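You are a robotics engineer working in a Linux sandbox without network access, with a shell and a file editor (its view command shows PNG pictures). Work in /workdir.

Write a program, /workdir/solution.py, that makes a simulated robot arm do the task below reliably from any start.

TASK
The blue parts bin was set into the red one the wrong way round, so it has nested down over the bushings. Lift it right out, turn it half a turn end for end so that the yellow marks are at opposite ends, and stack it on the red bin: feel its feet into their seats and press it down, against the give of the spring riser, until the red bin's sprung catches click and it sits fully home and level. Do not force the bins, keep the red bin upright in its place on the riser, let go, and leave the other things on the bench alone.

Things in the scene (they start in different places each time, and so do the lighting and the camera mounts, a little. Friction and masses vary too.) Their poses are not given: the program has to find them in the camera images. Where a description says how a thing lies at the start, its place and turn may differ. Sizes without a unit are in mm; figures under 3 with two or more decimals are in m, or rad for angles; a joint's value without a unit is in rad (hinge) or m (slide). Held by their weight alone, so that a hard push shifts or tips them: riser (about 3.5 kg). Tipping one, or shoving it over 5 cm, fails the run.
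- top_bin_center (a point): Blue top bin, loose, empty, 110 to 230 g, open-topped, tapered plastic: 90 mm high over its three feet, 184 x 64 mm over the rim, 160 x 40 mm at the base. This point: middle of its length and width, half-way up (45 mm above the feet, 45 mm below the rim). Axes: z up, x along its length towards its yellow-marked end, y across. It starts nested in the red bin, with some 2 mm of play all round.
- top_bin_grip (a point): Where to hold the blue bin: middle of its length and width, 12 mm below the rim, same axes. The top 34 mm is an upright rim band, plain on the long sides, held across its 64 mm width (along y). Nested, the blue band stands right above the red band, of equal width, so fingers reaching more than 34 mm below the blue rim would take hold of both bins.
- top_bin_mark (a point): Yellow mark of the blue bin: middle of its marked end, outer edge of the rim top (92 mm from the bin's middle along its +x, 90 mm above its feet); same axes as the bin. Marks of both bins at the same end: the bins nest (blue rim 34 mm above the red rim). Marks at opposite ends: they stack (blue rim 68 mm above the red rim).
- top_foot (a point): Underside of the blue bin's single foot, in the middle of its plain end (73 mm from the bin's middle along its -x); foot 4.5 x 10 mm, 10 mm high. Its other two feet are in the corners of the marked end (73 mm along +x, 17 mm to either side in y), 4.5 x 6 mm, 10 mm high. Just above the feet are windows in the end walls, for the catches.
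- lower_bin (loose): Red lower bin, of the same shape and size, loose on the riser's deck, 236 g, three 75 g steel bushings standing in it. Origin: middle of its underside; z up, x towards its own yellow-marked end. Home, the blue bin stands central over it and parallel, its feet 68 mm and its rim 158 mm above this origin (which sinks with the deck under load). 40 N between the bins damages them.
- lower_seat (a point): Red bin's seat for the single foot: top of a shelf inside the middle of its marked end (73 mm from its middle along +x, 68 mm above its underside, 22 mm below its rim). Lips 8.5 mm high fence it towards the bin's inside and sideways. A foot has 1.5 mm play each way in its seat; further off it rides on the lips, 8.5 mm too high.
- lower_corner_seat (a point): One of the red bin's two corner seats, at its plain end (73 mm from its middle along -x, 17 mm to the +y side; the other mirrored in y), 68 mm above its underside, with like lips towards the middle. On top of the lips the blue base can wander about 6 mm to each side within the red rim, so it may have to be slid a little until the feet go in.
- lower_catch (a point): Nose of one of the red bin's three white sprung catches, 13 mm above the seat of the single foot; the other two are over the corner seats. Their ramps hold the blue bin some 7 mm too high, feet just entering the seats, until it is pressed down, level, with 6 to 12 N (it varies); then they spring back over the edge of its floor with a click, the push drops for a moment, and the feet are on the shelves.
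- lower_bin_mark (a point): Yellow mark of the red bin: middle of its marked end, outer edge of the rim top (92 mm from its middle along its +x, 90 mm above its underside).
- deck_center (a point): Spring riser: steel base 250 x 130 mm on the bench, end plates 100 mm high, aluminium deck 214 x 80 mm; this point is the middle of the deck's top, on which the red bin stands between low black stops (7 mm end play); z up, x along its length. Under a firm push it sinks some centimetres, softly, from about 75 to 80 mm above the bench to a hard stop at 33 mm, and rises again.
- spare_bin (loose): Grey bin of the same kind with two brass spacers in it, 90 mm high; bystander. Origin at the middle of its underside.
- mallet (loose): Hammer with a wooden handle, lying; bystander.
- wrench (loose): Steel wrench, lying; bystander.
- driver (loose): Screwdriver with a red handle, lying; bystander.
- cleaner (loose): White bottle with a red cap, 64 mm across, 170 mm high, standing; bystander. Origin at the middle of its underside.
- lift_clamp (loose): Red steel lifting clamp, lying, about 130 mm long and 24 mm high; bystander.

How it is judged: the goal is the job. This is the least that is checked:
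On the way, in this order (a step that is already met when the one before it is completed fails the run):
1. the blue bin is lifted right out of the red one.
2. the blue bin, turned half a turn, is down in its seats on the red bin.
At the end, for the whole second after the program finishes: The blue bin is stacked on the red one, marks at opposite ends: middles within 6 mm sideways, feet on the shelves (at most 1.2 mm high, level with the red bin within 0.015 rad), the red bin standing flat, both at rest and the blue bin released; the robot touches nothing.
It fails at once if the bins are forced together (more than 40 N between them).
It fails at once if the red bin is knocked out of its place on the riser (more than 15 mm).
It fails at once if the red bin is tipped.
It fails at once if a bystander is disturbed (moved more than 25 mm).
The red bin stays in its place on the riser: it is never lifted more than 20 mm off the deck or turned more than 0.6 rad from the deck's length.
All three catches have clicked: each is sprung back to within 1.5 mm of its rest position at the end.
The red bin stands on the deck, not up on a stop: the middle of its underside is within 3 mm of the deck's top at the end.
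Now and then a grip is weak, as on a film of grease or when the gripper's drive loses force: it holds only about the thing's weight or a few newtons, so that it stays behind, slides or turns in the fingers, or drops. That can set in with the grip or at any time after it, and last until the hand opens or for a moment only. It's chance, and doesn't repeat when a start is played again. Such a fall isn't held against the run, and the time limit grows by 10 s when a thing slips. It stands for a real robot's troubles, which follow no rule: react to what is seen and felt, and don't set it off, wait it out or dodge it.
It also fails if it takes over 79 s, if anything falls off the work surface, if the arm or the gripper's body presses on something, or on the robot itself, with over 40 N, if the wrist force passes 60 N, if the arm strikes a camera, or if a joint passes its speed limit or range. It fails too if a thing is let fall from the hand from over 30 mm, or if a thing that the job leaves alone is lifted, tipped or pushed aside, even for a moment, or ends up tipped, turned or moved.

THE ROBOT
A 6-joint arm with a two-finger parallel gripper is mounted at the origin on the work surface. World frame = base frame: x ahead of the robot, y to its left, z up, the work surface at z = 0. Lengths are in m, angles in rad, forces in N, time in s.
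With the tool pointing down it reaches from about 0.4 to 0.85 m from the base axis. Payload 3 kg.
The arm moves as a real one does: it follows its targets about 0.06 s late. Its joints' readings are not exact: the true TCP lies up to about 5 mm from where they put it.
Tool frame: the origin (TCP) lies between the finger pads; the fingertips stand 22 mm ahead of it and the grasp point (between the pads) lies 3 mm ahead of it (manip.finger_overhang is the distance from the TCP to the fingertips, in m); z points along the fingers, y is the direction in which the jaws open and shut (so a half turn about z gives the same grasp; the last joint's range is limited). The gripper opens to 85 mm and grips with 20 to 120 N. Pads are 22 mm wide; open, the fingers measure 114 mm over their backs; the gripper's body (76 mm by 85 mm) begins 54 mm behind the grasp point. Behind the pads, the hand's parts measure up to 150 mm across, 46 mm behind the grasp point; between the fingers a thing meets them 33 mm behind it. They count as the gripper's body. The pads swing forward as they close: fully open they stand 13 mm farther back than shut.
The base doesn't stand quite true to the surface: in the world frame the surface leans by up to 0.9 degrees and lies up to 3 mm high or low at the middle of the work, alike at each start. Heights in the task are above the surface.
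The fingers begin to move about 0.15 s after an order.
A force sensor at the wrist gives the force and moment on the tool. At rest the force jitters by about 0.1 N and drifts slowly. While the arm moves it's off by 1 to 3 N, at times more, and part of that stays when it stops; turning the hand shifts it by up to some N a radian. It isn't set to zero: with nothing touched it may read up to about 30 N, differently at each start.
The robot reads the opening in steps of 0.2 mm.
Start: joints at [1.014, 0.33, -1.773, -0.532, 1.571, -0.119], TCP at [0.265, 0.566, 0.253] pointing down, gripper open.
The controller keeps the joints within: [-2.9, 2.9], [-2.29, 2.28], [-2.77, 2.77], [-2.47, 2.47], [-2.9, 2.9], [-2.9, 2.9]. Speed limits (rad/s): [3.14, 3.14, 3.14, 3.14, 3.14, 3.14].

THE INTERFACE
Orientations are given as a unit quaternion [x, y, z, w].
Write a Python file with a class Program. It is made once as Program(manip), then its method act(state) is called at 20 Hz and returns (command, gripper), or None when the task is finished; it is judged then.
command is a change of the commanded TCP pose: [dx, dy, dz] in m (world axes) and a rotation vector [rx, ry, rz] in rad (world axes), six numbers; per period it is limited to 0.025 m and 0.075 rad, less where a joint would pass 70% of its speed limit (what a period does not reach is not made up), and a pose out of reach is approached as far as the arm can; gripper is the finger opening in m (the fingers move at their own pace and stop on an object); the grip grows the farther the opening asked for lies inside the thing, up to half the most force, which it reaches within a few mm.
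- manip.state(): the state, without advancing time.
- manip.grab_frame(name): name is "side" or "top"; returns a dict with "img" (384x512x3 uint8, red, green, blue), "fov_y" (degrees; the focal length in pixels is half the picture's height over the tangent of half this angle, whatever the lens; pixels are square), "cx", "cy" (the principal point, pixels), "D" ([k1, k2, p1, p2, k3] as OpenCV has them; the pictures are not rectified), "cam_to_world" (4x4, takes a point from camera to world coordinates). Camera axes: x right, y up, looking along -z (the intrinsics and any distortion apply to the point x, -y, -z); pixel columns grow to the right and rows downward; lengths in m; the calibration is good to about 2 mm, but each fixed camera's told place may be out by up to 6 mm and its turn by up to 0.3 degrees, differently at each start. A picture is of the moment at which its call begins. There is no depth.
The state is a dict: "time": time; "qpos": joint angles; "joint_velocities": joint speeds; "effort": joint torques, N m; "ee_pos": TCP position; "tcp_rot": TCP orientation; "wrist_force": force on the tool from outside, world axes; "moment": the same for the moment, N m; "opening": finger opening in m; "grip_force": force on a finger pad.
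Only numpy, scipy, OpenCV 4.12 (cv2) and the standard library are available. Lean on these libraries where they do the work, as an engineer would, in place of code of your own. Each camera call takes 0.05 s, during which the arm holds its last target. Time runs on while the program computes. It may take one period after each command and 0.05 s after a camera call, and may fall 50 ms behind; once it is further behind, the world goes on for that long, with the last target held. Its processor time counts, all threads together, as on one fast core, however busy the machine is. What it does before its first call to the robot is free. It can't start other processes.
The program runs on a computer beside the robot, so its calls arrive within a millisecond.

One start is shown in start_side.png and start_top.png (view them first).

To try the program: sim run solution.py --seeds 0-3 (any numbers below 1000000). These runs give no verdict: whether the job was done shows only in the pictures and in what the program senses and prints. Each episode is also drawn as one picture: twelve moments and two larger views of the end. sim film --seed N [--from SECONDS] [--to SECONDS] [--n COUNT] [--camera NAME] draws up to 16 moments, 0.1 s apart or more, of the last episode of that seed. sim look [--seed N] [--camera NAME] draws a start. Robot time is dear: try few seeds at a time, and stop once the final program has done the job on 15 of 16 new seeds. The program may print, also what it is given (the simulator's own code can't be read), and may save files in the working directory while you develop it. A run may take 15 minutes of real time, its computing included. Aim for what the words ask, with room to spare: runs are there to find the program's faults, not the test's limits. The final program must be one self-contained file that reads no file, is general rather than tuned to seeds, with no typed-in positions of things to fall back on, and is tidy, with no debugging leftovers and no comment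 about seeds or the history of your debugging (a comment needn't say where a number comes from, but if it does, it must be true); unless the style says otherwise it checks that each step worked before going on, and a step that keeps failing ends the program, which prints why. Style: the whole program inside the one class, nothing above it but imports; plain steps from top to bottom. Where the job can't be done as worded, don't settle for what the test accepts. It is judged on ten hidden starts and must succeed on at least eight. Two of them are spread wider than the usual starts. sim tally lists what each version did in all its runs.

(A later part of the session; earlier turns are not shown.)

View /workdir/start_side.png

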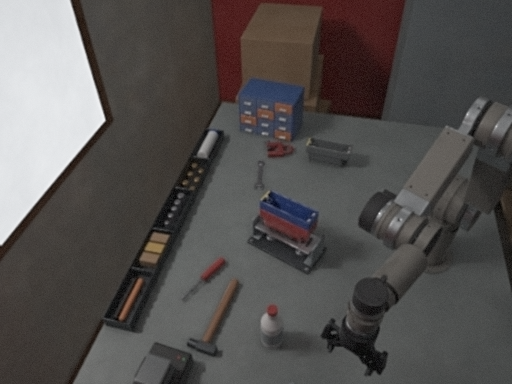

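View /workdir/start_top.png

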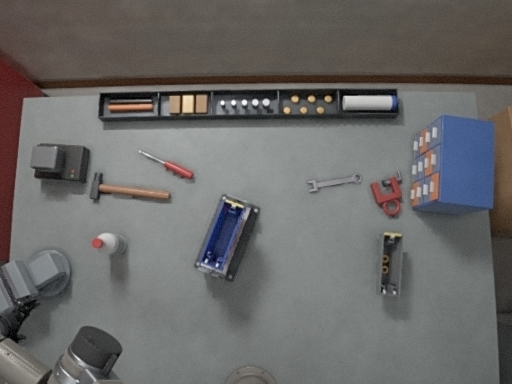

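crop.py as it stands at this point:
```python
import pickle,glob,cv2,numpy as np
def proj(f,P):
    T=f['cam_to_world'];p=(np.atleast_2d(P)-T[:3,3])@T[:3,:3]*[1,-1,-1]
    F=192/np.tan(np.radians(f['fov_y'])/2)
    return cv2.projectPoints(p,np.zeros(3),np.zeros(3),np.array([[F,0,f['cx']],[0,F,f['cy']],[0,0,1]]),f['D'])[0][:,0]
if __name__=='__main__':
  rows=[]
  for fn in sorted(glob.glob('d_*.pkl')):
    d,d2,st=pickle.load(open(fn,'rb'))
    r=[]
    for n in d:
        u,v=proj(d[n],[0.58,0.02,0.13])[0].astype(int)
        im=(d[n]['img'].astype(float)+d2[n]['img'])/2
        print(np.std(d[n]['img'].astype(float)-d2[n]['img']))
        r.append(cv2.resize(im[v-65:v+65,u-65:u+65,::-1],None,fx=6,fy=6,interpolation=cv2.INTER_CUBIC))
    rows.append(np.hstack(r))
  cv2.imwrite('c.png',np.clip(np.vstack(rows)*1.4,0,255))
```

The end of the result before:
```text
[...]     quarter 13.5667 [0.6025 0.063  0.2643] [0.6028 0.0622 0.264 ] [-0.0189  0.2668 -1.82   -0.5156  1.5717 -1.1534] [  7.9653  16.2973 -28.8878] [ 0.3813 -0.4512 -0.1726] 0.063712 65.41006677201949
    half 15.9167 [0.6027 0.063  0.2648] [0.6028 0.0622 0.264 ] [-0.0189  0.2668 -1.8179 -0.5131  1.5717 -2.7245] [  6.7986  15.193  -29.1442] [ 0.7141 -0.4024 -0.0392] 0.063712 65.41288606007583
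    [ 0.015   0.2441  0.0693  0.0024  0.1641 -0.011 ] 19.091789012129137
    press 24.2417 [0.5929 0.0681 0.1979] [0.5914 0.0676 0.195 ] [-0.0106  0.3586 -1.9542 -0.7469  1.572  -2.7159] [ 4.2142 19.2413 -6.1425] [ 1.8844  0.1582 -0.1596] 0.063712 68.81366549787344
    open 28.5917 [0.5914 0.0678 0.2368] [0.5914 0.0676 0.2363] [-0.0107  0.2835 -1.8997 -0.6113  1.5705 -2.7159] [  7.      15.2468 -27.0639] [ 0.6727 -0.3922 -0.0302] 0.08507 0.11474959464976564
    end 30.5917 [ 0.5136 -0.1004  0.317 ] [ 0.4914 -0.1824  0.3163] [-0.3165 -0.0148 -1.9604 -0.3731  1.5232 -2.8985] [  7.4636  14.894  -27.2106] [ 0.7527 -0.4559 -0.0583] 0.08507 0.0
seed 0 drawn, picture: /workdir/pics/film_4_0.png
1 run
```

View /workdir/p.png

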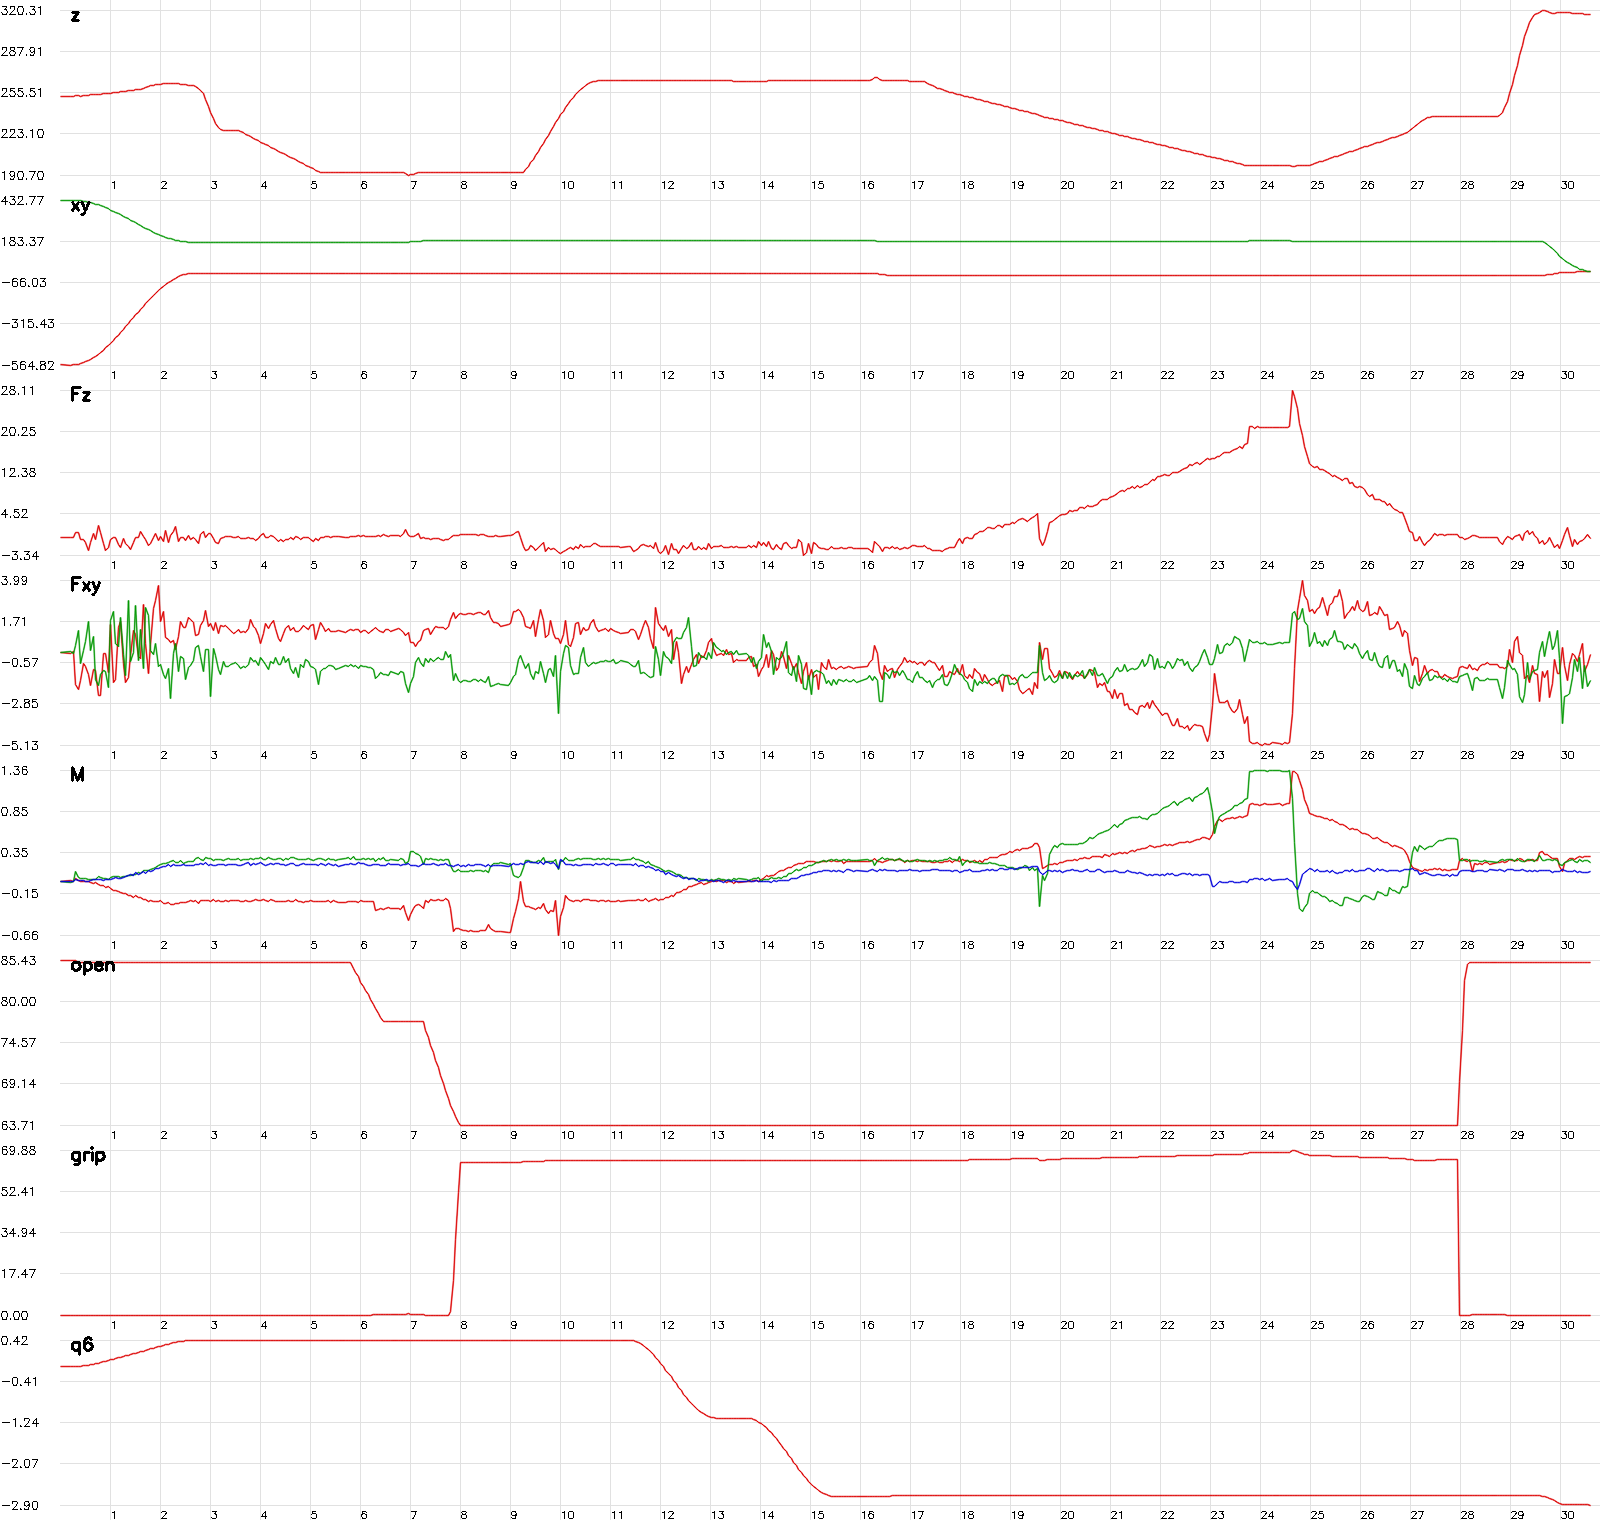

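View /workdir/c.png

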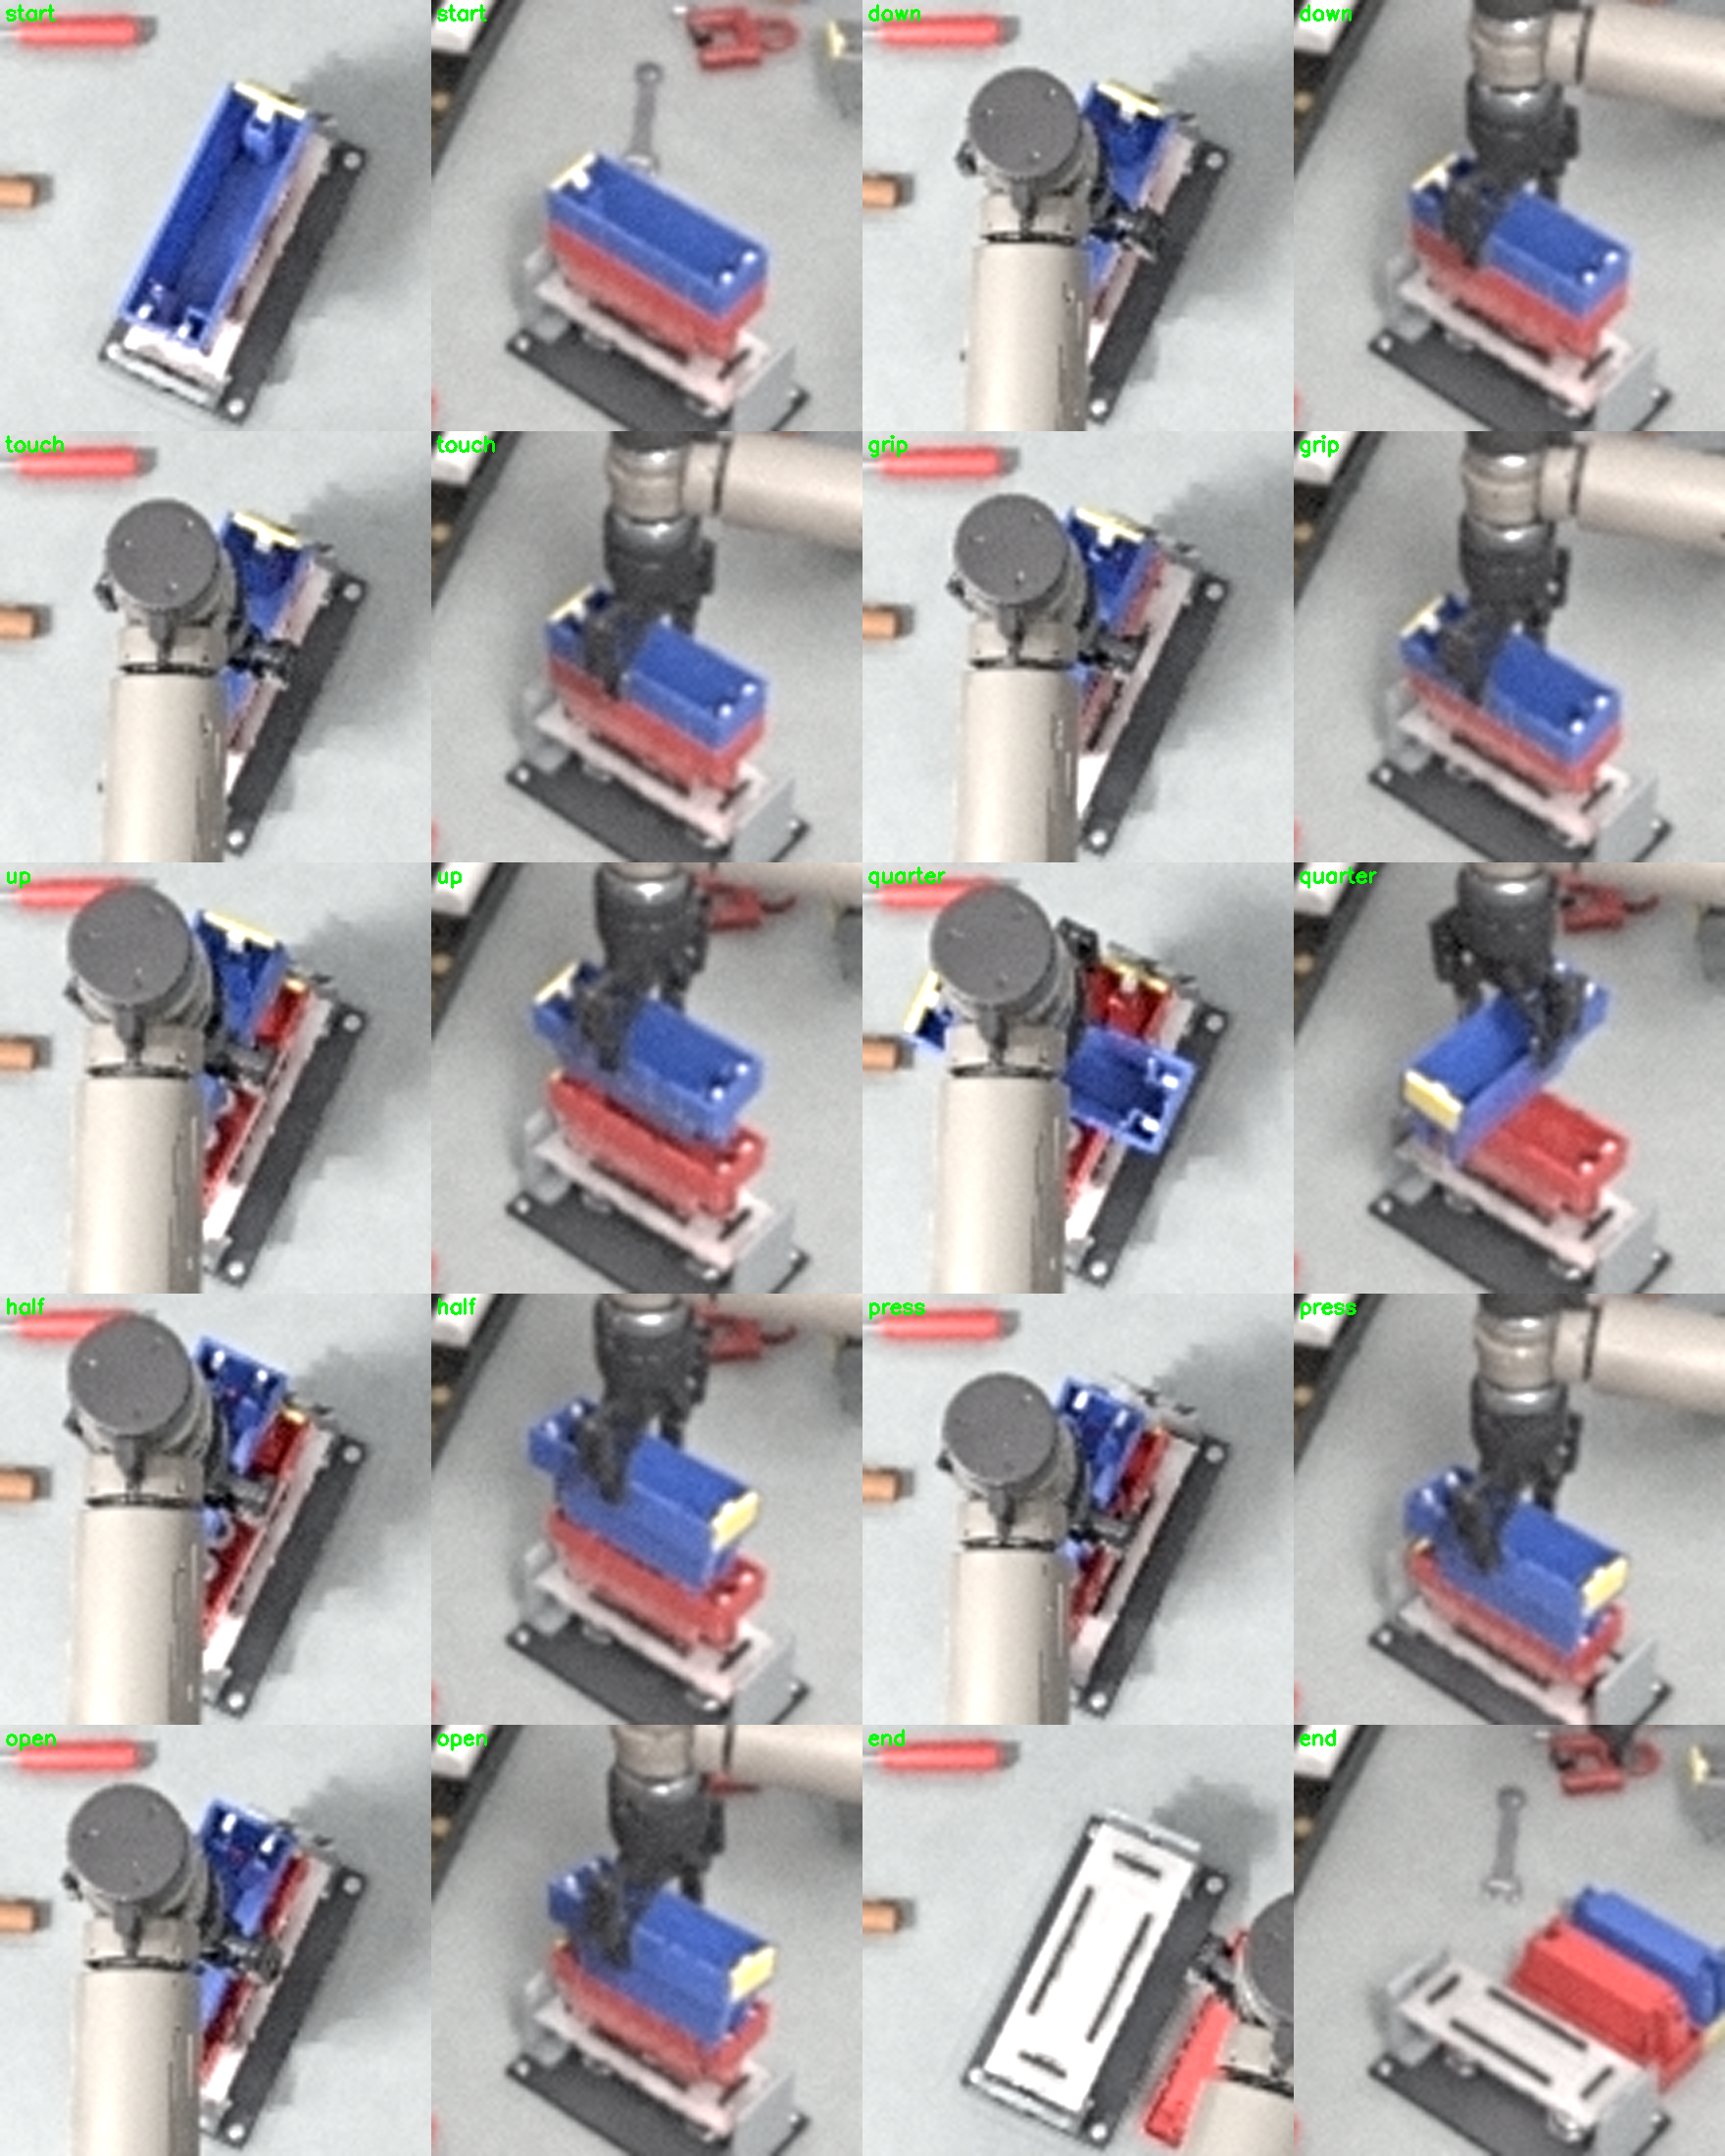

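```bash
cd /workdir; python3 - <<'E'
import pickle,glob,numpy as np,cv2
from crop import proj
np.set_printoptions(precision=3,suppress=True,linewidth=170)
log,fr=pickle.load(open(sorted(glob.glob('e_*.pkl'))[-1],'rb'))
a=-.437;B=np.array([[np.cos(a),-np.sin(a),0],[np.sin(a),np.cos(a),0],[0,0,1]])
l0=[l for l in log if l['time']>5.6][0]
for l in log:
    if 5.9<l['time']<8.3: print('%.2f'%l['time'],(l['ee_pos']-l0['ee_pos'])@B*1000,(l['wrist_force']-l0['wrist_force'])@B,(l['moment']-l0['moment'])@B,'%.1f %.2f'%(l['opening']*1000,l['grip_force']))
T=[]
for tag,d,st in fr:
    if tag in('up','quarter','half','open'):
        u,v=proj(d['side'],[.6,.05,.2])[0].astype(int)
        T.append(cv2.convertScaleAbs(cv2.resize(d['side']['img'][v-45:v+45,u-45:u+45,::-1],None,fx=9,fy=9,interpolation=cv2.INTER_CUBIC),alpha=1.4))
cv2.imwrite('c.png',np.vstack([np.hstack(T[:2]),np.hstack(T[2:])]))
E
```

View /workdir/c.png

```text
5.92 [ 0.     0.    -0.001] [ 0.172 -0.02   0.183] [ 0.002 -0.009  0.004] 83.8 0.00
5.97 [ 0.002 -0.     0.004] [ 0.123 -0.216  0.284] [-0.005 -0.009  0.028] 83.3 0.00
6.02 [ 0.002 -0.     0.001] [-0.006 -0.026  0.167] [ 0.017 -0.011  0.012] 82.5 0.00
6.07 [0.001 0.    0.002] [ 0.083 -0.076  0.295] [ 0.01  -0.003  0.012] 82.0 0.00
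6.12 [0.    0.001 0.002] [ 0.076 -0.085  0.096] [ 0.01  -0.008  0.002] 81.5 0.00
6.17 [ 0.003 -0.001  0.002] [-0.072 -0.096  0.223] [ 0.012 -0.004 -0.005] 80.9 0.00
6.22 [ 0.002 -0.002  0.   ] [ 0.029 -0.144  0.13 ] [ 0.001 -0.008 -0.009] 80.2 0.00
6.27 [ 0.001 -0.001  0.   ] [ 0.146 -0.249  0.116] [0.003 0.002 0.01 ] 79.6 0.02
6.32 [ 0.005 -0.009  0.002] [ 0.155 -0.767  0.206] [-0.103 -0.018  0.01 ] 79.1 0.27
6.37 [ 0.003 -0.007  0.   ] [ 0.004 -0.571  0.291] [-0.084  0.01   0.007] 78.4 0.22
6.42 [ 0.005 -0.007  0.002] [-0.034 -0.428  0.184] [-0.082 -0.004 -0.006] 77.8 0.21
6.47 [ 0.003 -0.006  0.001] [-0.087 -0.529  0.47 ] [-0.083  0.023 -0.005] 77.3 0.22
6.52 [ 0.004 -0.004  0.003] [ 0.069 -0.514  0.276] [-0.075 -0.019 -0.011] 77.3 0.24
6.57 [ 0.003 -0.007  0.001] [ 0.094 -0.597  0.192] [-0.07  -0.01   0.011] 77.3 0.25
6.62 [ 0.003 -0.007 -0.   ] [ 0.017 -0.34   0.314] [-0.084 -0.002  0.007] 77.3 0.25
6.77 [ 0.004 -0.007  0.001] [ 0.122 -0.52   0.305] [-0.078 -0.017 -0.   ] 77.3 0.25
6.82 [ 0.005 -0.006  0.002] [ 0.13  -0.382  0.226] [-0.084  0.011 -0.004] 77.3 0.25
6.87 [ 0.007  0.    -0.015] [-0.064 -0.388  0.805] [-0.044 -0.006  0.009] 77.3 0.18
6.92 [-0.289  0.292 -0.761] [-0.313 -0.976  1.429] [-0.136 -0.04   0.01 ] 77.3 0.29
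6.97 [-0.952  1.314 -1.711] [-0.224 -1.48   0.34 ] [-0.228 -0.006  0.021] 77.3 0.53
7.02 [-0.848  2.987 -1.591] [-0.683 -0.916  0.216] [-0.134  0.106 -0.012] 77.3 0.36
7.07 [-0.458  4.716 -1.004] [-0.648 -0.552  0.207] [-0.063  0.09  -0.013] 77.3 0.23
7.12 [-0.109  6.049 -0.442] [-0.774  0.244  0.285] [-0.028  0.063 -0.013] 77.3 0.19
7.17 [ 0.129  6.828 -0.016] [-0.445  0.46   0.673] [-0.026  0.06  -0.015] 77.3 0.17
7.22 [0.281 7.205 0.272] [-0.411  0.192 -0.146] [-0.034  0.026 -0.002] 77.3 0.17
7.27 [0.164 7.312 0.21 ] [ 0.089 -0.115  0.049] [-0.089 -0.061  0.021] 77.3 0.27
7.32 [0.095 7.41  0.197] [ 0.19   0.329 -0.166] [ 0.019 -0.003  0.   ] 76.2 0.00
7.37 [0.104 7.437 0.217] [ 0.211  0.104 -0.22 ] [-0.008 -0.013  0.006] 75.3 0.00
7.42 [0.111 7.451 0.228] [-0.07   0.357 -0.33 ] [ 0.031 -0.003  0.005] 74.2 0.00
7.47 [0.124 7.466 0.249] [ 0.204  0.182 -0.29 ] [ 0.013 -0.015  0.021] 73.3 0.00
7.52 [0.135 7.456 0.255] [ 0.355  0.279 -0.273] [ 0.022 -0.012  0.006] 72.2 0.00
7.57 [0.137 7.456 0.253] [ 0.327  0.375 -0.305] [ 0.024 -0.022 -0.006] 71.3 0.00
7.62 [0.108 7.535 0.256] [ 0.316  0.261 -0.385] [ 0.021 -0.017  0.006] 70.2 0.00
7.67 [0.091 7.581 0.263] [ 0.327  0.276 -0.565] [ 0.014 -0.022 -0.001] 69.1 0.00
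7.72 [0.058 7.58  0.225] [ 0.249  0.742 -0.483] [ 0.039 -0.011  0.016] 68.2 0.00
7.77 [0.004 7.659 0.218] [ 0.368  0.358 -0.439] [ 0.016 -0.015 -0.007] 67.2 0.00
7.82 [-0.148  7.933  0.231] [0.779 0.473 0.044] [-0.091 -0.079 -0.008] 66.2 1.50
7.87 [-0.195  8.     0.227] [ 0.989 -0.989  0.314] [-0.374 -0.112 -0.018] 65.5 14.68
7.92 [-0.212  8.031  0.228] [ 0.687 -0.533  0.435] [-0.337 -0.119 -0.013] 64.8 32.10
7.97 [-0.215  8.039  0.231] [ 0.844 -0.964  0.32 ] [-0.337 -0.098  0.01 ] 64.1 51.69
8.02 [-0.214  8.038  0.232] [ 0.931 -1.107  0.53 ] [-0.35  -0.117 -0.014] 63.7 64.65
8.07 [-0.217  8.039  0.227] [ 0.888 -0.986  0.56 ] [-0.362 -0.108 -0.006] 63.7 64.64
8.12 [-0.216  8.037  0.228] [ 0.864 -0.972  0.527] [-0.364 -0.115 -0.017] 63.7 64.64
8.17 [-0.217  8.038  0.228] [ 0.899 -1.006  0.523] [-0.377 -0.109  0.007] 63.7 64.64
8.22 [-0.217  8.037  0.226] [ 0.917 -1.046  0.567] [-0.357 -0.1   -0.011] 63.7 64.64
8.27 [-0.218  8.035  0.225] [ 0.862 -0.886  0.524] [-0.371 -0.113 -0.011] 63.7 64.64
```

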